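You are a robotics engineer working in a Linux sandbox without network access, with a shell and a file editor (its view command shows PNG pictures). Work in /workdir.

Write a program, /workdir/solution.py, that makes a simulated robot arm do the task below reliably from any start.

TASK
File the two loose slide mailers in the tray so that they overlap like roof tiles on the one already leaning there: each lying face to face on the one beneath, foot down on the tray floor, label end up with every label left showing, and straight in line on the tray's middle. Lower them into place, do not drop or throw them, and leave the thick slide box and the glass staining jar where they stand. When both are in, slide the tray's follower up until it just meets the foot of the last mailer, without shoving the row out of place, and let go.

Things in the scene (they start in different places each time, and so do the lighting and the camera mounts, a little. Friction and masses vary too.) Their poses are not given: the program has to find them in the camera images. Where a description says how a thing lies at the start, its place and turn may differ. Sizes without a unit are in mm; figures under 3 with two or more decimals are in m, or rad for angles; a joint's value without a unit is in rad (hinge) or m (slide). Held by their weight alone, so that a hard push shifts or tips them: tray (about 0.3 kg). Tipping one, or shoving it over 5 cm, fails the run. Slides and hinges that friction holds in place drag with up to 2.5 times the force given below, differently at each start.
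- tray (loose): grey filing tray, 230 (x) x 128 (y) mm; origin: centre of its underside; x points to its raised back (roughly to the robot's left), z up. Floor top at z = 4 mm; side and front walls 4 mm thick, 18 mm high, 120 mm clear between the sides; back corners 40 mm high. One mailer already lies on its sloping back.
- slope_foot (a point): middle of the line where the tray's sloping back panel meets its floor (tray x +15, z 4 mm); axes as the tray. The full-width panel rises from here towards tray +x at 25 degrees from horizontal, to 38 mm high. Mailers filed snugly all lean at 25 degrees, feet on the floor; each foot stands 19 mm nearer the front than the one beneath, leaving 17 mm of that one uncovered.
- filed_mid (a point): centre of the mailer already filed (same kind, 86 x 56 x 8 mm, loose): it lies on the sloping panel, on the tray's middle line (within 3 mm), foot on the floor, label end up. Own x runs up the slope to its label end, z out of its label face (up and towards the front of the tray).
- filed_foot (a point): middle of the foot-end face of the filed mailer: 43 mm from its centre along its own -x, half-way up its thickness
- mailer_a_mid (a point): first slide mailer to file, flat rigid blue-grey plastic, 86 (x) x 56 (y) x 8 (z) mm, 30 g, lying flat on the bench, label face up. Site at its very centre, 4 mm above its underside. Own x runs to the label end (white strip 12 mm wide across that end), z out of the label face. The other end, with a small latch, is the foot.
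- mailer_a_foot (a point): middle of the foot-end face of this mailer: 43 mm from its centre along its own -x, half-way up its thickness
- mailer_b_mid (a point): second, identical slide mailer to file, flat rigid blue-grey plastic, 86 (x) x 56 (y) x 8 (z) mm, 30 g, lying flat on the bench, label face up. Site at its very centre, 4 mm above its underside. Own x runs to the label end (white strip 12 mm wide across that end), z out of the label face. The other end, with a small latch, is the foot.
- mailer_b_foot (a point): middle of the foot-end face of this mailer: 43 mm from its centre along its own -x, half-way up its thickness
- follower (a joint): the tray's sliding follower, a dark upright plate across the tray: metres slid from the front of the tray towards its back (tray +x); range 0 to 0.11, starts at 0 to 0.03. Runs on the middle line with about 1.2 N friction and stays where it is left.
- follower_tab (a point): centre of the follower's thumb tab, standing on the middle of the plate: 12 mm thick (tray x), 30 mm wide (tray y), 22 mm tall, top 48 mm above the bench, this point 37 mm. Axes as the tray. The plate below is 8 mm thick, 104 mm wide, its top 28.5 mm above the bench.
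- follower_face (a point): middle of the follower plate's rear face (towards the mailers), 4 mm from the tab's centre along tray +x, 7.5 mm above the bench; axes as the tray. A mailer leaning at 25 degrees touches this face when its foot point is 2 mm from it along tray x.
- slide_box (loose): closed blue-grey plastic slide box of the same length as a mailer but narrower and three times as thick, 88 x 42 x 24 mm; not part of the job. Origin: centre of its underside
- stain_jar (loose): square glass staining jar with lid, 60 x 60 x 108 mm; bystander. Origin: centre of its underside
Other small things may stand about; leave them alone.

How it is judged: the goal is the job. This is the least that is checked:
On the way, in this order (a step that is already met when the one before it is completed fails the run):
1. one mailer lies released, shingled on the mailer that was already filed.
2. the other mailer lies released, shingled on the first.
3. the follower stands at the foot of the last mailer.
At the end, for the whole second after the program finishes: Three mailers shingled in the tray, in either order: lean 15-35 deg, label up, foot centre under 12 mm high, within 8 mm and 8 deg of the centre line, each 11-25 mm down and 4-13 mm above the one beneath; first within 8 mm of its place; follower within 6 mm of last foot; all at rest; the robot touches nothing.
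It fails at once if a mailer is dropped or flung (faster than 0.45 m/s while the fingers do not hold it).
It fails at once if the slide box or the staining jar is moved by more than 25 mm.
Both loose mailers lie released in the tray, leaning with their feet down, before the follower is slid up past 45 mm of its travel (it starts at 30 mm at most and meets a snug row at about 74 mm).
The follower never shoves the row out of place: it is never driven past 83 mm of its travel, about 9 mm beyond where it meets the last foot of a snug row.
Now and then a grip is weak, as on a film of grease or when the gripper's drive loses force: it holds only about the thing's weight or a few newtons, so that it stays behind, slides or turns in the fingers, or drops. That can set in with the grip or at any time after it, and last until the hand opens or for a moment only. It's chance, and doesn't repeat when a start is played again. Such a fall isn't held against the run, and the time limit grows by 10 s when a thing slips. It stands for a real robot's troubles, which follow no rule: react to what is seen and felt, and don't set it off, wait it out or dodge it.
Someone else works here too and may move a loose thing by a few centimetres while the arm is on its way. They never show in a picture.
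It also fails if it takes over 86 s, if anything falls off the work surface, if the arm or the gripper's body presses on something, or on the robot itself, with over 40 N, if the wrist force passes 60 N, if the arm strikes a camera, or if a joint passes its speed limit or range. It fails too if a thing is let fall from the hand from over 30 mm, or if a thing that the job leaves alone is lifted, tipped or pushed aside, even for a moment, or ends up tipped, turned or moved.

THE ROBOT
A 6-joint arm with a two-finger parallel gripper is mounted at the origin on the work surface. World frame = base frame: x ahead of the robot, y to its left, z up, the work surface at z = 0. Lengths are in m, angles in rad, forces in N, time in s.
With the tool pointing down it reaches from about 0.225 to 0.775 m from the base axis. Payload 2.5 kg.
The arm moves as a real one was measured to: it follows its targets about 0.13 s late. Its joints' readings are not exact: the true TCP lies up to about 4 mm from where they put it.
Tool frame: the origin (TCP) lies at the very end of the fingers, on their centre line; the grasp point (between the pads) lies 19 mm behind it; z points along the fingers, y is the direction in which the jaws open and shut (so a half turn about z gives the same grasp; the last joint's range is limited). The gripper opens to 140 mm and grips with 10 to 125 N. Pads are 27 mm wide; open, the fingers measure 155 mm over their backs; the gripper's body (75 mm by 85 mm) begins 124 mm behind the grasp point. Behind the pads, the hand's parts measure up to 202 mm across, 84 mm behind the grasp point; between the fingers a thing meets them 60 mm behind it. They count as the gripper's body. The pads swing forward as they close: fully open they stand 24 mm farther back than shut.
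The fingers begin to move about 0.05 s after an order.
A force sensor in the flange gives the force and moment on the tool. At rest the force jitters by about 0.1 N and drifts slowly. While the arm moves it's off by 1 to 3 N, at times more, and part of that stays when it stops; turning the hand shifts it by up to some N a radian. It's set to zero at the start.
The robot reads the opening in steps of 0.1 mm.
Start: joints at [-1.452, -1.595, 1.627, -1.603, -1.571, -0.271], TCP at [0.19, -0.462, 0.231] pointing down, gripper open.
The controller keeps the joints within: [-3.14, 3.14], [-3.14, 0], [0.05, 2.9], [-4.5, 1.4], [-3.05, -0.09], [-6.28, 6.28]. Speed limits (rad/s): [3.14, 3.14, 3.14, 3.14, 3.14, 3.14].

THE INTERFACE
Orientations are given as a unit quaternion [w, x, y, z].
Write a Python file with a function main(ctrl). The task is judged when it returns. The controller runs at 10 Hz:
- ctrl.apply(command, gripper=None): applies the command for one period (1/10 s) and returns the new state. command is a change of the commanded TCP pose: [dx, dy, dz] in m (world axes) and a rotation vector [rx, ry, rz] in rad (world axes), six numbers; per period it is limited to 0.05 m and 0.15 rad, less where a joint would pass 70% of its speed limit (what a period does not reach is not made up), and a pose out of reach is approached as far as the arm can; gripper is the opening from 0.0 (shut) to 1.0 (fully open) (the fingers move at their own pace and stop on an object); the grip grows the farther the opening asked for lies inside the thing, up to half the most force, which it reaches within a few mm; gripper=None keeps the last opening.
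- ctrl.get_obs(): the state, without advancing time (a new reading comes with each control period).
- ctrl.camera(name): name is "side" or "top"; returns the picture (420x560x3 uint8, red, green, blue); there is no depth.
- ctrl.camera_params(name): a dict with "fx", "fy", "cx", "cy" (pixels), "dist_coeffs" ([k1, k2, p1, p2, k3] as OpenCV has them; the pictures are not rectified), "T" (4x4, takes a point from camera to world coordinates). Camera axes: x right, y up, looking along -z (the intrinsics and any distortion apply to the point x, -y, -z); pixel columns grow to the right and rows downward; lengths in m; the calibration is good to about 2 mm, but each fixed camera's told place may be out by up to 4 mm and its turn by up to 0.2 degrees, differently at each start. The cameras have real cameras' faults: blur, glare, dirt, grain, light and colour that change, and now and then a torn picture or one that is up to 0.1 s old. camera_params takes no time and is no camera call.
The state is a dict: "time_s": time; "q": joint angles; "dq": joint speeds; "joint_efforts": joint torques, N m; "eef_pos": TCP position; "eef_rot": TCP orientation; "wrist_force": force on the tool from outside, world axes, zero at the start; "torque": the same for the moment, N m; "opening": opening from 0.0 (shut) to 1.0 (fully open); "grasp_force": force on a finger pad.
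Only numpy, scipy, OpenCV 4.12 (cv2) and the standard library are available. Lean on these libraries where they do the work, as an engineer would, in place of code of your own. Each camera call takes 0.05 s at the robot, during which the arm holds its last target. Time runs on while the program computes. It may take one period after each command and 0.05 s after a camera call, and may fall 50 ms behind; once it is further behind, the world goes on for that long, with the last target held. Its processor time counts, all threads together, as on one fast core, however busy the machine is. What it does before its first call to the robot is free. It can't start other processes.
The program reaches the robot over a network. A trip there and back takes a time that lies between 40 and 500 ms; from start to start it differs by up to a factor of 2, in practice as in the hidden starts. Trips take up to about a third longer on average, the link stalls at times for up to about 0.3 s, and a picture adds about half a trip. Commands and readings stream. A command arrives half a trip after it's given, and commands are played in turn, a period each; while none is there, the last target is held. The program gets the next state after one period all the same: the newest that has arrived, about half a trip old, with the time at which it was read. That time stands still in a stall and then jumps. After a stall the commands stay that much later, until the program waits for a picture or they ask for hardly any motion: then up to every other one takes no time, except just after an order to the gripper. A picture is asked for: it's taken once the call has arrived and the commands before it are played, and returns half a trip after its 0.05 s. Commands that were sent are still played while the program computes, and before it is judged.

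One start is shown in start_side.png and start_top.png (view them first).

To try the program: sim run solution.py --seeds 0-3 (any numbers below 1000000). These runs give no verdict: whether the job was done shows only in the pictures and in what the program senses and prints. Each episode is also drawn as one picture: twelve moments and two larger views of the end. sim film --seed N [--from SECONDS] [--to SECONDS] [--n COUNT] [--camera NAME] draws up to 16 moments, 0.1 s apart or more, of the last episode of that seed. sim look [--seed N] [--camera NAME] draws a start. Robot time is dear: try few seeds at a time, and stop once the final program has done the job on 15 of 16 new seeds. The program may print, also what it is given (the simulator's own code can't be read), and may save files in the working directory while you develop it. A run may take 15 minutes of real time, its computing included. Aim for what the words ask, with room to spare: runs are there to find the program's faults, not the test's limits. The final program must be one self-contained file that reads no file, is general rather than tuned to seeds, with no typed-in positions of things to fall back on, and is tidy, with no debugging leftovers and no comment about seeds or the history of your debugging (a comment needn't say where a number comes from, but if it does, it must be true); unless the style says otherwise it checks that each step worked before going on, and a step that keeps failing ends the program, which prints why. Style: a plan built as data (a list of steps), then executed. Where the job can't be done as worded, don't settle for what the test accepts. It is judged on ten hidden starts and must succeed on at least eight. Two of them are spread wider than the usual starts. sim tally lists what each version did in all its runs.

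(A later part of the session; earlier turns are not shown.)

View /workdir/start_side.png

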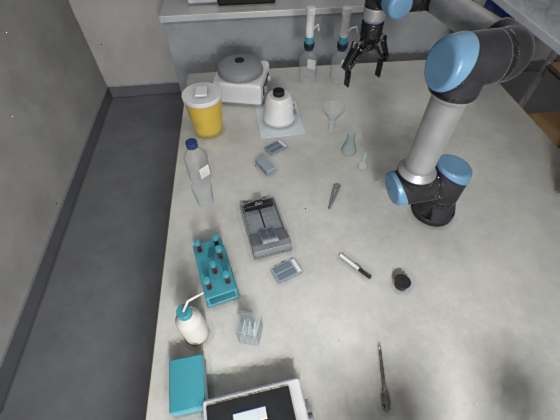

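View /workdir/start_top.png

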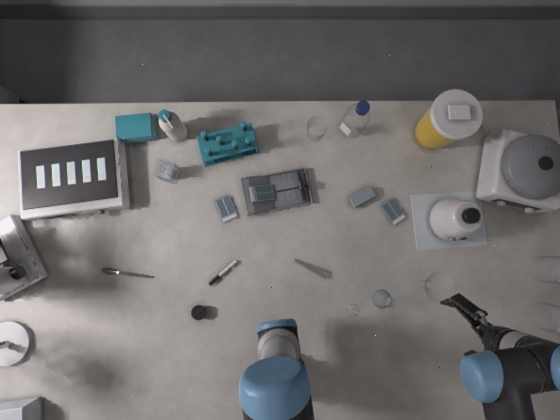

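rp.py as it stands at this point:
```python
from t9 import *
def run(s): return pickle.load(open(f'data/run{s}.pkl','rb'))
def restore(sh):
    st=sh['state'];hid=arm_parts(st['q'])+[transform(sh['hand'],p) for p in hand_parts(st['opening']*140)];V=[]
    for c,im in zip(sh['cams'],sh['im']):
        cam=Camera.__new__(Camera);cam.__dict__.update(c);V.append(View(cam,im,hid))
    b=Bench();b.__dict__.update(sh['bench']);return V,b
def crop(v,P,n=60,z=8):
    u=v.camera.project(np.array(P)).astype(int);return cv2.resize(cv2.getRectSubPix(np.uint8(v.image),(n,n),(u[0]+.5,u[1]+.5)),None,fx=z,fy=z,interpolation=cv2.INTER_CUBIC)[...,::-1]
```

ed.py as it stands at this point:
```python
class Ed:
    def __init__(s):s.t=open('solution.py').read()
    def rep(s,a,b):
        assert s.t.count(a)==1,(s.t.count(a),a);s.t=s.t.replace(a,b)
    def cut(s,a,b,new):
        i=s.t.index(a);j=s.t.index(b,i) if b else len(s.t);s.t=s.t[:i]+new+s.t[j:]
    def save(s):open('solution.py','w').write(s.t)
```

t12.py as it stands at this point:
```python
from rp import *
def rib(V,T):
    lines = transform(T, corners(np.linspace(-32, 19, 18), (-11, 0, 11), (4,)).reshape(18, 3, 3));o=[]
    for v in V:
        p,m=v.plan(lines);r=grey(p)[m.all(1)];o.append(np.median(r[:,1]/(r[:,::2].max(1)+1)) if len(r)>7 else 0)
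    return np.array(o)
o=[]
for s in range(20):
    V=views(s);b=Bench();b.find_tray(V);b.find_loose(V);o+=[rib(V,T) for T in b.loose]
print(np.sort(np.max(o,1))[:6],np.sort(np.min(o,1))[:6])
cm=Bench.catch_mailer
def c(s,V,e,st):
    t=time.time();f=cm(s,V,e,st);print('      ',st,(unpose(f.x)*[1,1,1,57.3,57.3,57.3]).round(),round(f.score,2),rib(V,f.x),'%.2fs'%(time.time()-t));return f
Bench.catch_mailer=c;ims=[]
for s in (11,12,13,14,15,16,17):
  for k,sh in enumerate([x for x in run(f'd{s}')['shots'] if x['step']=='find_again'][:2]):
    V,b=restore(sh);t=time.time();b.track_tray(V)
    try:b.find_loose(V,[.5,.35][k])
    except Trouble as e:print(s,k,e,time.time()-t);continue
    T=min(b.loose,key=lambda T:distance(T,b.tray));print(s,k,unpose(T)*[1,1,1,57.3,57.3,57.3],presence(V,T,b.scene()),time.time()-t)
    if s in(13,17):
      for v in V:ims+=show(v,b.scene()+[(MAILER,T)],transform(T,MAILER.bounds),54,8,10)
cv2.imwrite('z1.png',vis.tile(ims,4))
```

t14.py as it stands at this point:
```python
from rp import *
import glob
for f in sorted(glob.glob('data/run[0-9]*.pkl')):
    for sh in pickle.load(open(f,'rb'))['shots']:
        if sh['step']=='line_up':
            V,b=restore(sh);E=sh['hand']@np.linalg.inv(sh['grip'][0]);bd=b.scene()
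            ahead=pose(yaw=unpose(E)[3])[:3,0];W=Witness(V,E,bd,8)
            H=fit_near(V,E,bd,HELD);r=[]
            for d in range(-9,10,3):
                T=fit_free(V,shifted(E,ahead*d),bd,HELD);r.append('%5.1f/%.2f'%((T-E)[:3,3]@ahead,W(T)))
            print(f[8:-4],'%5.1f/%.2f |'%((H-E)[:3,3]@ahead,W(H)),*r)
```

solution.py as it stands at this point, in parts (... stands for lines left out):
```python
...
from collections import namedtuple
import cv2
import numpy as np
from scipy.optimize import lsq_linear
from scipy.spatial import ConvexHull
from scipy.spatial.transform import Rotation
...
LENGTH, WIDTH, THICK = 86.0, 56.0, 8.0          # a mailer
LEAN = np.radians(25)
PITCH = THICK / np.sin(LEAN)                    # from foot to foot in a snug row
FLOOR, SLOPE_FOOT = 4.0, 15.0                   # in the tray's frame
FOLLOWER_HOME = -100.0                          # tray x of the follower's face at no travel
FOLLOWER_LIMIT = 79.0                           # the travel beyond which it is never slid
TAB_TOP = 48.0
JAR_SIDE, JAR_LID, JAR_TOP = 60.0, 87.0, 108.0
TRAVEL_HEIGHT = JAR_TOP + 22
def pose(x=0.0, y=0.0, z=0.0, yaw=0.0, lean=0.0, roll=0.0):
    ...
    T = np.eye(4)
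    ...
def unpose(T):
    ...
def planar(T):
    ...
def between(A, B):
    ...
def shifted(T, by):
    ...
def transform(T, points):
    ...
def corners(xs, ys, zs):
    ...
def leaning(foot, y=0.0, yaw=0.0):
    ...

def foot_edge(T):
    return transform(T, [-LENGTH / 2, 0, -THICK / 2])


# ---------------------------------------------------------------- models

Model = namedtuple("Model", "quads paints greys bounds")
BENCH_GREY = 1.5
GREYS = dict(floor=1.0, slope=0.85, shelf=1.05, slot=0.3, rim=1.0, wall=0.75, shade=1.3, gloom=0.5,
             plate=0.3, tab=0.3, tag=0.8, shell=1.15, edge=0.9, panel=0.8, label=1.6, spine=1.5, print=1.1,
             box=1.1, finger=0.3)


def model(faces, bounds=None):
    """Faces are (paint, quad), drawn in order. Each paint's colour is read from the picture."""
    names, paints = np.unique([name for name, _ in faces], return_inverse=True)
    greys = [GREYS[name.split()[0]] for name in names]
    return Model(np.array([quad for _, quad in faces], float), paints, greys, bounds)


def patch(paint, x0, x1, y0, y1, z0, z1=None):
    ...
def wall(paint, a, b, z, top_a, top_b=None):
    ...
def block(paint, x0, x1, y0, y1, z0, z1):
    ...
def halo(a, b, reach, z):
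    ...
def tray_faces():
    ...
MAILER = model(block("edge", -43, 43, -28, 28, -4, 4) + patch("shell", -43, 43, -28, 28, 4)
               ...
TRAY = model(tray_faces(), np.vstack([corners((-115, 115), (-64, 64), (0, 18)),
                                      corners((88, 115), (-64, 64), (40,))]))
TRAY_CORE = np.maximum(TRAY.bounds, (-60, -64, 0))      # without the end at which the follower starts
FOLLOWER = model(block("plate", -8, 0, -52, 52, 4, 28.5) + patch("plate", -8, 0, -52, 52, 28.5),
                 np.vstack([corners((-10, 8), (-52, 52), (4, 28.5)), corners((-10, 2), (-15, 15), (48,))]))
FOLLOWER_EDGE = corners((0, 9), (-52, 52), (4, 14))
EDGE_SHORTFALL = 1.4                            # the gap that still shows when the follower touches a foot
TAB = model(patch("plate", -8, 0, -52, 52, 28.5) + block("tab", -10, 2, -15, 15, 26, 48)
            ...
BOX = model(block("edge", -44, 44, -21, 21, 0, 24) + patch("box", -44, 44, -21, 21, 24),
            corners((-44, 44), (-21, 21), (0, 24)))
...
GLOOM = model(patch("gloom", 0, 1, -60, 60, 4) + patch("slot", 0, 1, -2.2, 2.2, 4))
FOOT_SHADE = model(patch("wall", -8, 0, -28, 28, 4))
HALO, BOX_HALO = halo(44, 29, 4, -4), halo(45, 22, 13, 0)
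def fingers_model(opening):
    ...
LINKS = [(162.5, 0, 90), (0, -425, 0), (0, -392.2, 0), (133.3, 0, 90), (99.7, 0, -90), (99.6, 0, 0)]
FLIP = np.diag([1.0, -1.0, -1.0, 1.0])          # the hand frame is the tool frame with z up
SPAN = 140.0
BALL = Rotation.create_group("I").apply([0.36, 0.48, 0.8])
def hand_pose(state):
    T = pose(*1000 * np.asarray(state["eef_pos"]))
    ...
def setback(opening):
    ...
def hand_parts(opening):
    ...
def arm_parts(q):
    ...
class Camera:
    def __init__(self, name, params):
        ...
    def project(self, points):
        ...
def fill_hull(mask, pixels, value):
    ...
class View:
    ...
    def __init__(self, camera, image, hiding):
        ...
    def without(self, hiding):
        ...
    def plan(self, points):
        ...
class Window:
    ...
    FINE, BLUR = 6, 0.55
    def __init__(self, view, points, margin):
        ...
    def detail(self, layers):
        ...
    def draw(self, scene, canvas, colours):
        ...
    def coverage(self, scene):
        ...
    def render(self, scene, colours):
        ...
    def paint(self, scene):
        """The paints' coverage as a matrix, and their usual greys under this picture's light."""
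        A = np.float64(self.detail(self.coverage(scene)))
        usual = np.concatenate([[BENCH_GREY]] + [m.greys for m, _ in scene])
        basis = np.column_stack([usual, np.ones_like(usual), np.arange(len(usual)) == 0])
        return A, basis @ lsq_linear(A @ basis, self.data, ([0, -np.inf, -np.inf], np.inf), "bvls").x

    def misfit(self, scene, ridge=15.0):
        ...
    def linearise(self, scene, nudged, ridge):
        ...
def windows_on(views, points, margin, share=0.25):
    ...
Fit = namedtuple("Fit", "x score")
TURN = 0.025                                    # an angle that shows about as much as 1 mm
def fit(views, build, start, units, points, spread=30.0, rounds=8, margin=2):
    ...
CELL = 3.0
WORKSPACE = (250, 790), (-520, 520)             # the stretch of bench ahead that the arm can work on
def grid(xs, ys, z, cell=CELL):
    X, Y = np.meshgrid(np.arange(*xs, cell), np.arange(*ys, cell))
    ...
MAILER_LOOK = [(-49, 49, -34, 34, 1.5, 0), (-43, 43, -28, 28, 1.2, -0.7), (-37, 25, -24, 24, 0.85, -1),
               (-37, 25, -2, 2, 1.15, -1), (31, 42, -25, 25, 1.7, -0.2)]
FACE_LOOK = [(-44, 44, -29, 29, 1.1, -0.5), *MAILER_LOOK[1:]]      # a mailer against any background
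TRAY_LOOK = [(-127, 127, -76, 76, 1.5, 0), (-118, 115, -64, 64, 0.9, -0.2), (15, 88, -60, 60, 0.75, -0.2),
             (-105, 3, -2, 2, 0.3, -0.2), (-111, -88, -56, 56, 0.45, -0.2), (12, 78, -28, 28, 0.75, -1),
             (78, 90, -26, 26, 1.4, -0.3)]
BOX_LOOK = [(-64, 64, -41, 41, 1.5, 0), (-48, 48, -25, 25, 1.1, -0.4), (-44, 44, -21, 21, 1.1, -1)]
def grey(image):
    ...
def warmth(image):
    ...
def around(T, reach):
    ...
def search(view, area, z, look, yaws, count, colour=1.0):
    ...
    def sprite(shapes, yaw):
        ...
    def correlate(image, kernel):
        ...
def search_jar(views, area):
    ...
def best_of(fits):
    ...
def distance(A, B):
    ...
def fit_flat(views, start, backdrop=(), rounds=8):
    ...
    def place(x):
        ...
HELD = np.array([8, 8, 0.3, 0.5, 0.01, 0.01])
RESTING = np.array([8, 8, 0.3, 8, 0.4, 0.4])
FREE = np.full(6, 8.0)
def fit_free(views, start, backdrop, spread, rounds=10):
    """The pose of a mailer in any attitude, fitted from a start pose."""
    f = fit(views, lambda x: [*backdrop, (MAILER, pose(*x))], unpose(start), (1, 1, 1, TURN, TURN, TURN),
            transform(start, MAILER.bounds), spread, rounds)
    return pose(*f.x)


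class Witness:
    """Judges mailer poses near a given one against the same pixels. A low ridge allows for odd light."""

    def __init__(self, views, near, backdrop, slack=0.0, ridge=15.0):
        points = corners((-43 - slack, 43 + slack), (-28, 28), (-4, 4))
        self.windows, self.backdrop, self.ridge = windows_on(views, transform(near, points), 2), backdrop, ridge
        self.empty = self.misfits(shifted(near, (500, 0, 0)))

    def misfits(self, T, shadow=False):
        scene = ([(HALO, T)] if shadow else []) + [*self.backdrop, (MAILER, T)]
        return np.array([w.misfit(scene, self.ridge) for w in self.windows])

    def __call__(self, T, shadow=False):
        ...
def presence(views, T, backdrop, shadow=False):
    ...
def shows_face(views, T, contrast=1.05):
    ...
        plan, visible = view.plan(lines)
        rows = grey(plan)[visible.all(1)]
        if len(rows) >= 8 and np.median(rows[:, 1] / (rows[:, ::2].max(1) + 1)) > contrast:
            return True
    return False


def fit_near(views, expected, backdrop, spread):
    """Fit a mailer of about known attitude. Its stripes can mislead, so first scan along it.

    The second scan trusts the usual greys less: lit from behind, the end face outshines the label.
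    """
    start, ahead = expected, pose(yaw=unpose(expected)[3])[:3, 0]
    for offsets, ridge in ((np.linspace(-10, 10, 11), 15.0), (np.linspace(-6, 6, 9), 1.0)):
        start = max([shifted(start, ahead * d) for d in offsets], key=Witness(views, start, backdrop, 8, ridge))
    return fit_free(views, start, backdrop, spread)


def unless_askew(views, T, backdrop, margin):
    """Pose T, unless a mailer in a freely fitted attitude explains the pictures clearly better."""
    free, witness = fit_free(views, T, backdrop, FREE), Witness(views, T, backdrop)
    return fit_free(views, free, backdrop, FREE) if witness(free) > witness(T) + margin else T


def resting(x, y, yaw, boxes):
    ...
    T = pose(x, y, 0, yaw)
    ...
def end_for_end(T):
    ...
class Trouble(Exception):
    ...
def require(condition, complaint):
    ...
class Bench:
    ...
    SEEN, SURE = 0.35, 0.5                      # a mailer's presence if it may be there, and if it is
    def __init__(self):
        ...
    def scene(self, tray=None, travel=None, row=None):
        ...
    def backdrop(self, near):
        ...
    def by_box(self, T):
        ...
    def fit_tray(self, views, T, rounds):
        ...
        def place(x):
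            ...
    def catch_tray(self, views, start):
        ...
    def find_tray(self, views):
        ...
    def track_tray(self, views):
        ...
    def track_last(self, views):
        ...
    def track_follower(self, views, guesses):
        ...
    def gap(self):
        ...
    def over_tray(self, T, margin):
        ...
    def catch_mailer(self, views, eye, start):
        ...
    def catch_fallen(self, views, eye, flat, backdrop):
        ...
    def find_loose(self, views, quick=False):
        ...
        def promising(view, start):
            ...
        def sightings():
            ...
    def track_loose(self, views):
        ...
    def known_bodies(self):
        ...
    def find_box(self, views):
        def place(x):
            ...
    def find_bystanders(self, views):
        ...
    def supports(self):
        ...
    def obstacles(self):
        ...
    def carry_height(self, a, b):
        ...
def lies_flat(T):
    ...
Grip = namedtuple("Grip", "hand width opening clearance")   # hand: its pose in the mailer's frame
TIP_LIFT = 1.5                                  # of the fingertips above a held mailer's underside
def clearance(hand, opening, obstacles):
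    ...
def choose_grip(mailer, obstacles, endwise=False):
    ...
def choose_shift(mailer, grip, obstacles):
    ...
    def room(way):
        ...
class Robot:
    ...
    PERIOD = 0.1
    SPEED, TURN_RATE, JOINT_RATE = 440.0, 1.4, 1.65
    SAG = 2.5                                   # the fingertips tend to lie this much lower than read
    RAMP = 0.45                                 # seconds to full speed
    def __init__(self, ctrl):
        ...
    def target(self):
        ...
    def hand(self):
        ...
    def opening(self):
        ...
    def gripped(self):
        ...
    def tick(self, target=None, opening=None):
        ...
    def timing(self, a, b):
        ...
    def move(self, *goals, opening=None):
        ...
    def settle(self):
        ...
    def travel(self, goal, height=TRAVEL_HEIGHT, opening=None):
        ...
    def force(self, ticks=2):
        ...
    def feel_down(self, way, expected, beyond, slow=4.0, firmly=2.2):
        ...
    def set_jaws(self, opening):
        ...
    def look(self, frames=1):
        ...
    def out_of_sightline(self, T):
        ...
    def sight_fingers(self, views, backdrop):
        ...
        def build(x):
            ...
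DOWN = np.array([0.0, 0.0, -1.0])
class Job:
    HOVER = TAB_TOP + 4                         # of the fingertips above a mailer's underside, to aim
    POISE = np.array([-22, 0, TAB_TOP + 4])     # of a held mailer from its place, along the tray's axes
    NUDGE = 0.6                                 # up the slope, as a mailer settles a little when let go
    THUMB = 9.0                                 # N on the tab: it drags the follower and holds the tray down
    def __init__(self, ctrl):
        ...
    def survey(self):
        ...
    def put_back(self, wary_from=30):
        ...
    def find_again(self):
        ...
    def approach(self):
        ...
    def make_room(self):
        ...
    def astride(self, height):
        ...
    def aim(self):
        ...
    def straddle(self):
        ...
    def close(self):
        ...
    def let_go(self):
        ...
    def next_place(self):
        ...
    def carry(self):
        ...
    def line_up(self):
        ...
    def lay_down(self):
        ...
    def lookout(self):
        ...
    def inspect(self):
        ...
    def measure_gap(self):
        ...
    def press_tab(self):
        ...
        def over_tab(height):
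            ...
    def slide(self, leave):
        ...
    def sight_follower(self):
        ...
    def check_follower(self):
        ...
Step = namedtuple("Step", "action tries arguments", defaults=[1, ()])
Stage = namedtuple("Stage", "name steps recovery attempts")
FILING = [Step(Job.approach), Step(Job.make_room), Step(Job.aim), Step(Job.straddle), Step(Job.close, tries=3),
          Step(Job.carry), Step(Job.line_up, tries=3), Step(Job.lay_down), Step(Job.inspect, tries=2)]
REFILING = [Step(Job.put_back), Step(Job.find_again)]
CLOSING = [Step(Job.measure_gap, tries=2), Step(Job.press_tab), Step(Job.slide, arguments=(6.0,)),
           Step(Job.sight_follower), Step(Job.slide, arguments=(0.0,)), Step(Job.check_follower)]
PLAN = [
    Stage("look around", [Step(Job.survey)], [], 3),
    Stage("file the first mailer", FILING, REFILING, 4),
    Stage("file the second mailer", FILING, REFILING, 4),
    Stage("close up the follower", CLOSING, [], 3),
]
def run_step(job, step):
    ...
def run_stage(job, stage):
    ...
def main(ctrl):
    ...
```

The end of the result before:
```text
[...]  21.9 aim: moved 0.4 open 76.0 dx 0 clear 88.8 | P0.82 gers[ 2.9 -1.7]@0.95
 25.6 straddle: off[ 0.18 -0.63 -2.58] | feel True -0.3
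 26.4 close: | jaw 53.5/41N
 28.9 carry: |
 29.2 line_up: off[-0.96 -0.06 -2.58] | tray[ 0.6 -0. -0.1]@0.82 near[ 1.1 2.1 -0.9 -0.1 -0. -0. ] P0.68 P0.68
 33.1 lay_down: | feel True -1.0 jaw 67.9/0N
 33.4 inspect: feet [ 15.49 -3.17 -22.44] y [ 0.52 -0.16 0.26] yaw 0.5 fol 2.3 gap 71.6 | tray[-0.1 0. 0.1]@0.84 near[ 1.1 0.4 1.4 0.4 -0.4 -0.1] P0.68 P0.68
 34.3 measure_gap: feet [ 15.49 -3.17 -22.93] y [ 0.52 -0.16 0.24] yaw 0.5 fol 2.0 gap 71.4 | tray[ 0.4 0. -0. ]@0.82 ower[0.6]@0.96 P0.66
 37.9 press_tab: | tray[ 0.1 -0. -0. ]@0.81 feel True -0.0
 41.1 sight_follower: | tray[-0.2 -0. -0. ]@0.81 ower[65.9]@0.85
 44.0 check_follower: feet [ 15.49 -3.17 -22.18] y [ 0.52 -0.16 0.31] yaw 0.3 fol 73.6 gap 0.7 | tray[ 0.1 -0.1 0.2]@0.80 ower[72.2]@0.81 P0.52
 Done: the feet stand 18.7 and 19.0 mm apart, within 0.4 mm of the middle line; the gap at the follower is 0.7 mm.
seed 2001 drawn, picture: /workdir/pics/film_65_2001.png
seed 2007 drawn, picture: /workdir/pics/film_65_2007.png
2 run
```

```bash
cd /workdir && cat > t18.py <<'E'
from rp import *
import glob,sys
for f in sorted(glob.glob('data/run[0-9]*.pkl')):
    o=[]
    for sh in pickle.load(open(f,'rb'))['shots']:
        V,b=restore(sh)
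        if sh['step']=='line_up':
            E=sh['hand']@np.linalg.inv(sh['grip'][0]);bd=b.scene();ahead=pose(yaw=unpose(E)[3])[:3,0]
            H=fit_near(V,E,bd,HELD);o.append('H%5.1f/%.2f'%((H-E)[:3,3]@ahead,presence(V,H,bd)))
        if sh['step']=='inspect':
            E=b.tray@leaning(foot_edge(b.row[-1])[0]-PITCH);bd=b.scene();H=fit_near(V,E,bd,FREE);x=unpose(between(E,H));p=presence(V,H,bd)
            b.row=b.row+[between(b.tray,H)];b.track_last(V)
            o.append('I%5.1f %4.1f %4.1f/%.2f L%4.1f |'%(x[0],x[2],x[4]*57,p,foot_edge(b.row[-1])[0]-foot_edge(b.row[-2])[0]+PITCH))
    print(f[8:-4].rjust(4),*o)
E
python3 t18.py; python3 - <<'E'
from ed import *
e=Ed()
e.rep('"quads paints greys bounds"','"quads paints greys gleams bounds"')
e.rep('''    return Model(np.array([quad for _, quad in faces], float), paints, greys, bounds)''','''    return Model(np.array([quad for _, quad in faces], float), paints, greys, np.isin(names, GLEAMING), bounds)''')
e.rep('''             box=1.1, finger=0.3)
''','''             box=1.1, finger=0.3)
GLEAMING = ["spine", "print"]                   # lit from behind, a mailer's end face outshines its label
''')
e.rep('''        basis = np.column_stack([usual, np.ones_like(usual), np.arange(len(usual)) == 0])
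        return A, basis @ lsq_linear(A @ basis, self.data, ([0, -np.inf, -np.inf], np.inf), "bvls").x''','''        gleams = np.concatenate([[0]] + [m.gleams for m, _ in scene])
        basis = np.column_stack([usual, gleams, np.ones_like(usual), np.arange(len(usual)) == 0])
        return A, basis @ lsq_linear(A @ basis, self.data, ([0, 0, -np.inf, -np.inf], np.inf), "bvls").x''')
e.save()
E
echo; python3 t18.py
```

```text
   0 H  4.9/0.64 I -1.4  0.9 -2.2/0.74 L-1.6 | H  5.2/0.66 I  0.5  0.6 -2.6/0.67 L 0.5 |
   1 H -2.3/0.73 I -0.4  0.4 -0.4/0.69 L-0.5 | H  3.1/0.74 I -0.8  0.2 -0.4/0.67 L-0.5 |
  10 H -2.8/0.76 I -0.6  0.8 -2.6/0.70 L-0.7 | H  3.4/0.74 I -0.8  1.1 -2.3/0.70 L-1.3 |
  11 H  0.8/0.69 I  2.2  2.0 -0.2/0.65 L-0.5 | H  0.2/0.68 I  1.3  1.5 -0.2/0.66 L-0.5 |
 116 H -1.4/0.75 I -0.3 -0.1 -0.6/0.75 L 0.1 | H  4.2/0.76 I  0.1  0.5 -0.9/0.73 L-0.1 |
  12 H  0.8/0.70 I  0.8  0.9 -1.5/0.71 L 0.4 | H  2.1/0.72 I  0.0  1.4 -1.4/0.70 L-0.8 |
 122 H  0.8/0.81 I  0.7  1.6 -1.6/0.76 L-0.9 | H  2.2/0.82 I  1.3  1.7 -1.8/0.76 L-0.3 |
  13 H  2.5/0.70 I -0.3  0.7 -1.6/0.69 L-0.5 | H  5.3/0.65 I -0.9  0.6 -2.1/0.69 L-0.7 |
 132 H -0.6/0.81 I  0.4  1.1 -1.2/0.74 L-0.3 | H  2.5/0.77 I  1.5  1.4 -1.4/0.74 L 0.1 |
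  14 H  2.2/0.74 I  0.0  0.0 -1.2/0.71 L 0.3 | H  3.1/0.72 I -0.7  0.3 -1.1/0.68 L-0.5 |
  15 H -2.4/0.38 I -1.0 -1.0  2.7/0.23 L-1.1 | H  2.6/0.74 I -1.0  1.1 -1.9/0.66 L-1.0 |
  16 H  1.0/0.80 I -0.2  0.3 -1.4/0.68 L-0.2 | H  3.2/0.75 I -0.6  1.3 -2.1/0.66 L-0.9 |
  17 H  0.3/0.80 I -0.6  0.0 -1.9/0.72 L-0.2 | H  1.1/0.81 I  0.2  1.0 -1.5/0.72 L-0.4 |
  18 H  2.6/0.76 I  0.2  2.1 -2.3/0.68 L-1.3 | H  5.2/0.72 I  1.1  1.8 -2.1/0.68 L-1.0 |
  19 H  2.2/0.74 I -0.6  0.6 -1.2/0.77 L-0.9 |
   2 H  1.4/0.70 I -1.6  1.4 -1.3/0.74 L-2.5 | H -1.1/0.66 I  0.6  1.5 -3.4/0.68 L-1.2 |
2001 H -0.3/0.55 I  3.1  0.9 -5.3/0.58 L-0.5 | H -0.1/0.57 I  4.0  1.6 -3.7/0.58 L-0.3 | I  4.2  1.8 -3.7/0.57 L 0.6 | H  2.9/0.62 I -2.4  2.5 -1.3/0.62 L-4.0 |
2007 H -1.9/0.63 I  1.3  0.7 -1.4/0.69 L-0.1 | H  1.4/0.68 I  1.6  1.2 -0.3/0.68 L-0.4 |
   3 H  3.2/0.66 I  0.5  1.5 -0.2/0.64 L-1.5 | H  1.5/0.66 I  2.4  2.3 -2.6/0.74 L-0.5 |
   4 H -4.2/0.68 I -2.2  0.3 -0.9/0.67 L-2.2 | H  4.7/0.68 I -2.3  0.2 -2.0/0.70 L-2.2 |
   5 H -2.7/0.75 I -0.6  0.0 -2.0/0.70 L-0.6 | H  2.6/0.69 I -0.7 -0.0 -2.4/0.69 L-0.2 |
   6 H -0.3/0.77 I -0.3  0.9 -2.5/0.70 L-0.3 | H  1.3/0.76 I  0.5  2.1 -2.5/0.66 L-0.9 |
   7 H -2.0/0.72 I -0.4  0.9 -2.1/0.71 L-1.2 | H  3.5/0.72 I -1.1  0.0 -3.5/0.69 L-1.1 |
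   8 H -0.7/0.58 I  1.6  0.3 -4.9/0.62 L-0.3 | H  3.2/0.59 I -0.2  2.2 -2.9/0.70 L-2.4 |
   9 H -5.4/0.78 I -1.3  0.2 -0.8/0.67 L-1.0 | H  0.0/0.72 I -1.4  0.5 -0.7/0.66 L-1.3 |

   0 H  3.4/0.69 I -2.7  0.4 -0.1/0.74 L-2.6 | H  5.0/0.67 I  0.5  0.7 -2.9/0.66 L-0.8 |
   1 H -2.3/0.73 I -0.4  0.4 -0.4/0.69 L-0.5 | H  3.1/0.74 I -0.8  0.2 -0.4/0.66 L-0.5 |
  10 H -2.8/0.81 I -0.6  0.8 -2.7/0.69 L-1.6 | H  3.3/0.78 I -0.7  1.2 -2.4/0.70 L-1.9 |
  11 H  0.2/0.85 I -0.5  1.0  0.7/0.72 L-1.2 | H -0.6/0.86 I -0.3  0.7  0.8/0.72 L-1.1 |
 116 H -1.4/0.75 I -0.3 -0.1 -0.6/0.75 L 0.1 | H  4.0/0.77 I  0.1  0.5 -0.9/0.73 L-0.1 |
  12 H  0.0/0.77 I  0.8  0.9 -1.0/0.72 L 0.3 | H  2.0/0.77 I  0.0  1.4 -1.4/0.70 L-0.8 |
 122 H  0.3/0.82 I -2.2  0.1 -0.5/0.74 L-1.9 | H  0.7/0.85 I  1.3  1.7 -1.8/0.76 L-0.8 |
  13 H  2.5/0.76 I -0.3  0.7 -1.5/0.68 L-0.6 | H  4.1/0.68 I -0.9  0.6 -2.1/0.69 L-0.7 |
 132 H -0.8/0.82 I  0.4  1.1 -1.2/0.74 L-0.3 | H  1.5/0.80 I  1.3  1.3 -1.3/0.73 L 0.1 |
  14 H  1.8/0.76 I  0.0 -0.0 -1.1/0.70 L 0.3 | H  2.0/0.75 I -0.7  0.3 -1.1/0.67 L-0.5 |
  15 H -3.7/0.59 I -2.0 -1.8  3.2/0.25 L-1.3 | H  2.6/0.77 I -0.9  1.2 -1.9/0.65 L-1.1 |
  16 H  1.0/0.80 I -0.2  0.3 -1.4/0.67 L-0.2 | H  3.1/0.77 I -0.6  1.3 -2.1/0.66 L-0.9 |
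  17 H  0.1/0.83 I -0.6  0.0 -1.9/0.71 L-0.3 | H  1.0/0.83 I  0.2  1.0 -1.5/0.72 L-0.4 |
  18 H  2.3/0.79 I -3.1 -0.1  0.1/0.72 L-2.8 | H  3.0/0.82 I -2.3  0.4  0.2/0.69 L-2.2 |
  19 H  2.1/0.77 I -0.6  0.6 -1.2/0.76 L-0.8 |
   2 H -2.4/0.77 I -3.7  0.5 -0.3/0.76 L-3.4 | H -2.0/0.83 I -2.1  0.1  0.3/0.69 L-1.9 |
2001 H -0.6/0.81 I -0.4  0.6  0.2/0.64 L-1.0 | H -0.3/0.83 I -0.9  0.7  0.9/0.62 L-1.5 | I -0.8  0.6  1.1/0.62 L-1.3 | H -2.5/0.79 I -4.2  1.7 -0.5/0.72 L-4.5 |
2007 H -2.6/0.78 I -1.3  0.1  0.8/0.74 L-1.2 | H  0.3/0.86 I -1.7  0.2  1.0/0.72 L-1.4 |
   3 H  2.3/0.80 I -2.8  0.1  1.3/0.78 L-2.6 | H  1.2/0.82 I -0.8  1.1  0.1/0.74 L-1.4 |
   4 H -4.1/0.74 I -1.7  1.1 -0.3/0.67 L-2.3 | H  4.7/0.76 I -2.2  0.2 -2.0/0.69 L-3.1 |
   5 H -2.8/0.78 I -0.7 -0.1 -1.8/0.70 L-1.2 | H  2.6/0.73 I -0.5  0.4 -1.9/0.68 L-0.4 |
   6 H -2.0/0.79 I -0.3  0.9 -2.5/0.69 L-0.3 | H  0.6/0.79 I  0.5  2.1 -2.5/0.66 L-1.0 |
   7 H -1.9/0.78 I -3.1 -0.5 -0.1/0.71 L-2.7 | H  3.4/0.80 I -2.3  0.4  0.3/0.70 L-2.3 |
   8 H -1.4/0.80 I -0.8  0.1  0.3/0.63 L-1.0 | H  2.4/0.79 I -2.7  1.2 -0.9/0.69 L-3.2 |
   9 H -5.5/0.80 I -2.5 -0.2  0.5/0.68 L-1.8 | H -0.1/0.75 I -2.4  0.3  0.3/0.65 L-2.1 |
```

```bash
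cd /workdir && python3 t18.py > a.txt; python3 - <<'E'
from ed import *
e=Ed()
e.rep('''    def __init__(self, views, near, backdrop, slack=0.0, ridge=15.0):''','''    def __init__(self, views, near, backdrop, slack=0.0):''')
e.rep('''self.windows, self.backdrop, self.ridge = windows_on(views, transform(near, points), 2), backdrop, ridge''','''self.windows, self.backdrop = windows_on(views, transform(near, points), 2), backdrop''')
e.rep('w.misfit(scene, self.ridge)','w.misfit(scene)')
e.rep(' A low ridge allows for odd light."""','"""')
e.cut('def fit_near','def unless_askew','''def fit_near(views, expected, backdrop, spread):
    """Fit a mailer of about known attitude. Its stripes can mislead, so first scan along it."""
    ahead = pose(yaw=unpose(expected)[3])[:3, 0]
    start = max((shifted(expected, ahead * d) for d in range(-10, 11, 2)), key=Witness(views, expected, backdrop, 8))
    return fit_free(views, start, backdrop, spread)


''')
e.save()
E
python3 t18.py > b.txt; cat b.txt; python3 t6.py | cut -c1-130; python3 t12.py | tail -30
```

```text
   0 H  3.4/0.69 I -2.7  0.4 -0.1/0.74 L-2.6 | H  5.0/0.67 I  0.5  0.7 -2.9/0.66 L-0.8 |
   1 H -2.3/0.73 I -0.4  0.4 -0.4/0.69 L-0.5 | H  3.1/0.74 I -0.6  0.2 -0.2/0.67 L-0.5 |
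  10 H -2.8/0.81 I -0.6  0.8 -2.7/0.69 L-1.6 | H  3.3/0.78 I -0.2  1.9 -1.2/0.70 L-1.4 |
  11 H  0.2/0.85 I -0.5  1.0  0.7/0.72 L-1.2 | H -0.6/0.86 I -0.2  1.0  0.6/0.72 L-1.1 |
 116 H -1.4/0.75 I -0.3 -0.1 -0.6/0.75 L 0.1 | H  4.0/0.77 I  0.1  0.5 -0.9/0.73 L-0.1 |
  12 H  0.0/0.77 I  0.8  0.9 -1.0/0.72 L 0.3 | H  2.0/0.77 I  0.0  1.4 -1.4/0.70 L-0.8 |
 122 H  0.3/0.82 I -2.2  0.1 -0.5/0.74 L-1.9 | H  0.7/0.85 I  1.3  1.7 -1.8/0.76 L-0.8 |
  13 H  2.5/0.76 I -0.3  0.7 -1.5/0.68 L-0.6 | H  4.1/0.68 I -0.9  0.6 -2.1/0.69 L-0.7 |
 132 H -0.6/0.82 I  0.4  1.1 -1.2/0.74 L-0.3 | H  1.5/0.80 I  1.3  1.3 -1.3/0.73 L 0.1 |
  14 H  1.8/0.76 I  0.0 -0.0 -1.1/0.70 L 0.3 | H  2.0/0.75 I -0.7  0.3 -1.1/0.67 L-0.5 |
  15 H -3.7/0.58 I -2.0 -1.8  3.2/0.25 L-1.3 | H  2.6/0.77 I -1.0  1.1 -1.8/0.65 L-1.1 |
  16 H  0.9/0.80 I -0.2  0.3 -1.4/0.67 L-0.2 | H  3.1/0.77 I -0.7  1.2 -2.1/0.66 L-0.9 |
  17 H  0.1/0.83 I -0.6  0.0 -1.9/0.71 L-0.3 | H  0.1/0.83 I  0.2  1.0 -1.5/0.72 L-0.4 |
  18 H  2.0/0.79 I -3.1 -0.1  0.1/0.72 L-2.8 | H  3.0/0.82 I -2.3  0.4  0.2/0.69 L-2.2 |
  19 H  2.1/0.77 I -0.6  0.6 -1.2/0.76 L-0.8 |
   2 H -2.4/0.77 I -4.0  0.5  0.1/0.75 L-3.4 | H -2.0/0.83 I -2.1  0.1  0.3/0.69 L-1.9 |
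2001 H -0.6/0.81 I -0.4  0.8  0.2/0.65 L-1.0 | H -0.3/0.83 I -0.9  0.7  0.9/0.62 L-1.5 | I -0.8  0.6  1.1/0.62 L-1.3 | H -2.5/0.79 I -4.2  1.7 -0.5/0.72 L-4.5 |
2007 H -2.6/0.78 I -1.3  0.1  0.8/0.74 L-1.2 | H  0.3/0.86 I -1.7  0.2  1.0/0.72 L-1.4 |
   3 H  2.3/0.80 I -2.6  0.2  1.2/0.77 L-2.5 | H  1.2/0.82 I -0.7  1.1  0.2/0.74 L-1.4 |
   4 H -4.1/0.74 I -1.7  1.1 -0.3/0.67 L-2.3 | H  4.7/0.77 I -2.2  0.2 -2.0/0.69 L-3.1 |
   5 H -2.8/0.78 I -0.7 -0.1 -1.8/0.70 L-1.2 | H  2.6/0.73 I -0.5  0.4 -1.9/0.68 L-0.4 |
   6 H -2.0/0.79 I -0.3  0.9 -2.5/0.69 L-0.3 | H  0.9/0.78 I  0.5  2.1 -2.5/0.66 L-1.0 |
   7 H -1.9/0.78 I -3.1 -0.5 -0.1/0.71 L-2.7 | H  3.4/0.80 I -2.3  0.4  0.3/0.70 L-2.3 |
   8 H -1.4/0.80 I -1.4 -0.2  0.4/0.63 L-1.0 | H  2.4/0.79 I -2.7  1.2 -0.9/0.69 L-3.2 |
   9 H -5.5/0.80 I -2.5 -0.2  0.5/0.68 L-1.8 | H -0.1/0.75 I -2.4  0.3  0.3/0.65 L-2.1 |
0 foot [14.66  1.  ] [15.69  1.37] fol 21.1 t 0.77 0.35 cands [ 0.82  0.83 -0.5   0.12  0.17]
     [ 534.75 -409.25   -1.77] flip 0.76 0.49 [-0.53 -1.89  0.01] clear 91.8 t 0.51
     [ 618.04 -266.67   -2.35] flip 0.80 0.52 [ 0.29 -0.99  0.  ] clear 25.8 t 0.53
1 foot [15.41  0.22] [15.44 -0.56] fol 13.2 t 0.87 0.37 cands [ 0.64  0.72 -0.57  0.27  0.17]
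     [ 596.52 -354.84   -1.67] flip 0.71 0.53 [1.04 0.72 0.01] clear 76.0 t 0.54
     [547.74 362.76  -2.25] flip 0.62 0.33 [-0.74  0.8   0.  ] clear 80.9 t 0.56
2 foot [15.18  0.52] [15.41  0.74] fol 2.1 t 0.78 0.30 cands [ 0.8   0.78  0.25  0.13 -0.28]
     [ 572.24 -364.4    -0.4 ] flip 0.78 0.57 [-1.05 -1.28 -0.01] clear 113.4 t 0.35
     [ 446.05 -263.75    1.09] flip 0.74 0.56 [-0.95 -0.55  0.  ] clear 67.9 t 0.34
3 foot [14.65 -0.18] [14.76 -0.16] fol 3.4 t 0.67 0.30 cands [ 0.72  0.67 -0.65  0.2  -2.03]
     [ 512.04 -367.96    0.27] flip 0.70 0.45 [0.61 1.73 0.  ] clear 44.6 t 0.46
     [538.37 339.     2.03] flip 0.64 0.44 [-0.57 -0.16 -0.01] clear 71.4 t 0.44
4 foot [15.15 -1.23] [15.31 -1.23] fol 5.8 t 0.73 0.30 cands [ 0.8   0.61 -0.05  0.13  0.19]
     [ 423.41 -283.64   -1.93] flip 0.77 0.56 [-1.43  2.58 -0.  ] clear 140.1 t 0.48
     [460.26 278.42  -2.  ] flip 0.57 0.39 [ 2.27  3.99 -0.  ] clear 67.8 t 0.46
5 foot [14.5 -1. ] [15.48 -1.15] fol 1.7 t 0.79 0.31 cands [ 0.78  0.62  0.24 -0.38  0.08]
     [ 546.02 -258.04    0.55] flip 0.74 0.63 [-1.71 -0.97  0.  ] clear 35.2 t 0.47
     [481.7  391.07   2.3 ] flip 0.61 0.47 [ 0.87 -0.42 -0.01] clear 87.1 t 0.46
6 foot [15.06  0.64] [15.87  0.58] fol 9.9 t 0.70 0.30 cands [ 0.72  0.73 -0.63  0.14  0.22]
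     [ 496.61 -264.6    -2.37] flip 0.71 0.50 [ 1.05 -1.51  0.  ] clear 17.5 t 0.48
     [ 502.48 -371.46    0.61] flip 0.70 0.49 [ 1.02 -2.64  0.02] clear 12.0 t 0.47
7 foot [13.7   1.92] [14.76  2.24] fol 23.6 t 0.71 0.30 cands [ 0.77  0.79 -0.25  0.8   0.23]
     [ 577.47 -306.14   -0.98] flip 0.76 0.54 [-0.36  1.01  0.  ] clear 24.3 t 0.47
     [559.42 278.15  -2.16] flip 0.75 0.49 [ 0.3  -0.73 -0.01] clear 71.4 t 0.47
8 foot [13.87 -0.37] [13.99 -0.82] fol 11.2 t 0.76 0.35 cands [ 0.8   0.66 -0.44  0.28  0.22]
     [ 598.29 -385.98   -0.2 ] flip 0.79 0.60 [-1.24  2.83  0.  ] clear 94.8 t 0.47
     [385.13 252.26  -2.69] flip 0.65 0.42 [ 0.6   2.35 -0.01] clear 48.9 t 0.46
9 foot [15.29  2.29] [16.11  2.41] fol 28.7 t 0.73 0.31 cands [ 0.75  0.67 -1.02 -0.57  0.61]
     [ 539.61 -214.8     1.2 ] flip 0.71 0.52 [-1.98 -1.8  -0.01] clear 116.9 t 0.48
     [ 476.36 -380.1    -1.21] flip 0.64 0.38 [-3.32 -3.   -0.01] clear 93.7 t 0.48
10 foot [15.21 -2.9 ] [15.92 -2.61] fol 25.7 t 0.75 0.30 cands [ 0.73  0.7  -0.67  0.11 -0.29]
     [ 594.33 -225.53    2.76] flip 0.72 0.50 [-0.78  0.73 -0.01] clear 88.0 t 0.48
     [442.26 292.25  -2.76] flip 0.69 0.41 [ 1.82  2.56 -0.01] clear 162.6 t 0.48
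11 foot [14.85  1.97] [15.16  1.97] fol 3.5 t 0.70 0.30 cands [ 0.88  0.82 -0.21  0.86  0.15]
     [ 552.58 -397.42   -1.64] flip 0.86 0.69 [0.3  1.24 0.  ] clear 84.6 t 0.48
     [ 375.17 -443.54   -2.42] flip 0.77 0.54 [ 0.56  1.08 -0.01] clear 110.6 t 0.47
12 foot [15.14 -1.01] [15.69 -1.37] fol 3.1 t 0.71 0.32 cands [ 0.6   0.77 -0.39  0.2   0.07]
     [ 420.37 -255.43    3.12] flip 0.72 0.42 [-2.56  2.46 -0.01] clear 179.5 t 0.47
     [469.48 403.81  -2.17] flip 0.56 0.24 [ 0.91  0.46 -0.  ] clear 75.7 t 0.47
13 foot [14.53  2.32] [14.61  2.63] fol -0.6 t 0.67 0.29 cands [ 0.84  0.81 -0.21  0.42  0.15]
     [ 635.46 -336.41   -1.73] flip 0.82 0.64 [ 0.54  1.93 -0.  ] clear 141.3 t 0.47
     [ 404.39 -338.11   -1.42] flip 0.80 0.63 [ 0.25  3.42 -0.01] clear 140.7 t 0.46
14 foot [15.33  1.51] [16.19  0.6 ] fol 21.1 t 0.71 0.30 cands [ 0.74  0.77  0.34 -0.87  0.12]
     [564.23 274.91   0.53] flip 0.74 0.63 [ 0.66 -0.27  0.  ] clear 62.6 t 0.45
     [ 677.49 -220.06   -0.1 ] flip 0.73 0.60 [ 0.37 -1.9  -0.01] clear 101.8 t 0.46
15 foot [15.7  -2.07] [15.56 -2.17] fol 12.1 t 0.71 0.30 cands [ 0.75  0.78 -0.17  0.26  0.25]
     [ 579.18 -257.65   -2.13] flip 0.76 0.56 [1.39 2.65 0.  ] clear 84.0 t 0.45
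     [433.25 439.68  -1.48] flip 0.74 0.51 [-0.79  3.6   0.  ] clear 286.7 t 0.45
16 foot [15.01 -2.17] [15.67 -2.68] fol 24.9 t 0.69 0.29 cands [ 0.8   0.64 -0.34  0.28  0.19]
     [ 393.12 -342.78   -3.06] flip 0.76 0.50 [-1.22  2.82  0.01] clear 182.7 t 0.46
     [413.69 356.68   1.91] flip 0.64 0.36 [ 1.07  1.86 -0.02] clear 95.5 t 0.46
17 foot [14.69 -0.82] [15.85 -0.98] fol 17.1 t 0.67 0.30 cands [ 0.8   0.85 -0.73  0.23  0.11]
     [ 521.26 -352.34   -1.55] flip 0.81 0.60 [ 0.21  1.07 -0.  ] clear 18.4 t 0.45
     [477.47 157.76  -1.05] flip 0.77 0.53 [ 0.65 -1.17 -0.01] clear 150.2 t 0.45
18 foot [15.02 -0.39] [15.57 -0.01] fol 18.3 t 0.65 0.30 cands [ 0.68  0.73 -0.12  0.64 -1.25]
     [ 608.06 -237.58    1.1 ] flip 0.69 0.57 [ 0.58  1.37 -0.  ] clear 55.1 t 0.45
     [563.68 387.95  -1.6 ] flip 0.68 0.47 [0.67 2.99 0.  ] clear 21.0 t 0.46
19 foot [14.97  0.51] [15.64  0.76] fol 15.5 t 0.72 0.30 cands [ 0.8   0.76 -0.62  0.16  0.17]
     [554.27 354.88  -1.4 ] flip 0.77 0.44 [ 0.05 -0.06 -0.  ] clear 9.9 t 0.46
     [ 516.49 -267.72   -1.07] flip 0.74 0.45 [0.51 2.35 0.  ] clear 18.1 t 0.47
       [469.56 180.79   1.26] [469. 181.  21.  77.  17.   0.] 0.75 [1.15 1.23] 0.61s
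12 0 [469.31 180.87  20.77  76.53  16.61   0.04] 0.7515104973640181 2.1763832569122314
       [606.7  119.73   1.47] [598. 121.  34.  81.  26.   0.] -0.4 [1.07 1.25] 0.41s
       [651.7  176.73   6.07] [646. 201.  45. -13.   5. -67.] -0.49 [0.98 1.03] 0.56s
13 0 only 0 of 1 loose mailers are to be seen label up 1.5939838886260986
       [606.75 119.78   1.47] [598. 121.  34.  81.  26.   0.] -0.44 [1.07 1.24] 0.40s
       [651.75 176.78   6.07] [646. 201.  45. -12.   5. -67.] -0.51 [0.98 1.03] 0.56s
13 1 only 0 of 1 loose mailers are to be seen label up 1.5859324932098389
       [564.23 274.86   0.53] [564. 275.   4.  31.  -0.   0.] 0.77 [1.11 1.2 ] 0.07s
       [ 571.   -121.      1.26] [ 561. -118.   22.   72.  -16.   14.] 0.71 [1.14 1.17] 0.44s
14 0 [ 561.31 -118.46   22.11   72.37  -16.5    14.48] 0.7067729594715839 0.8526718616485596
       [433.85 440.08  -1.49] [434. 440.   4. -85.  -0.   0.] 0.82 [1.11 1.22] 0.07s
       [609.73  58.31   1.26] [603.  61.  35.  72.  26.   0.] -0.37 [1.12 1.14] 0.38s
       [654.73  85.31   6.07] [651. 110.  42. -18.   0. -67.] -1.27 [0.98 1.02] 0.55s
15 0 only 1 of 2 loose mailers are to be seen label up 1.6187586784362793
       [433.83 440.07  -1.49] [434. 440.   4. -85.  -0.   0.] 0.81 [1.12 1.22] 0.07s
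       [609.75  58.28   1.26] [603.  61.  35.  72.  26.   0.] -0.42 [1.13 1.15] 0.38s
       [654.75  85.28   6.07] [652. 110.  42. -19.  -0. -67.] -1.3 [0.98 1.01] 0.56s
15 1 only 1 of 2 loose mailers are to be seen label up 1.6522927284240723
       [414.05 357.47   1.91] [414. 357.   4. 109.  -0.   0.] 0.62 [1.19 1.23] 0.06s
       [627.26  73.31   1.47] [624.  73.  21.  89.  17.  -0.] 0.71 [1.12 1.26] 0.32s
16 0 [624.31  73.01  20.56  89.11  17.18  -0.35] 0.7052331308569132 1.318357229232788
       [769.   155.     1.88] [776. 142.   4. -70.  -0.   0.] 0.23 [1.   0.97] 0.05s
       [700.   386.     0.63] [695. 382.   4.  39.  -0.   0.] 0.09 [0.79 0.88] 0.06s
       [645.19 -62.93   0.84] [642. -62.  29.  53.  15.  13.] 0.61 [1.17 1.13] 0.39s
17 0 [642.46 -61.57  29.18  53.37  14.92  13.27] 0.6097388786112659 0.7799234390258789
       [769.   155.     1.88] [776. 142.   4. -70.  -0.   0.] 0.24 [1.02 0.95] 0.08s
       [700.   386.     0.63] [ 683.  373.    4. -142.   -0.    0.] 0.09 [0.82 0.91] 0.09s
       [645.26 -62.82   0.84] [643. -62.  29.  53.  15.  13.] 0.62 [1.17 1.16] 0.46s
17 1 [642.52 -61.62  29.1   53.33  14.89  13.36] 0.617364897289929 1.0133719444274902
```

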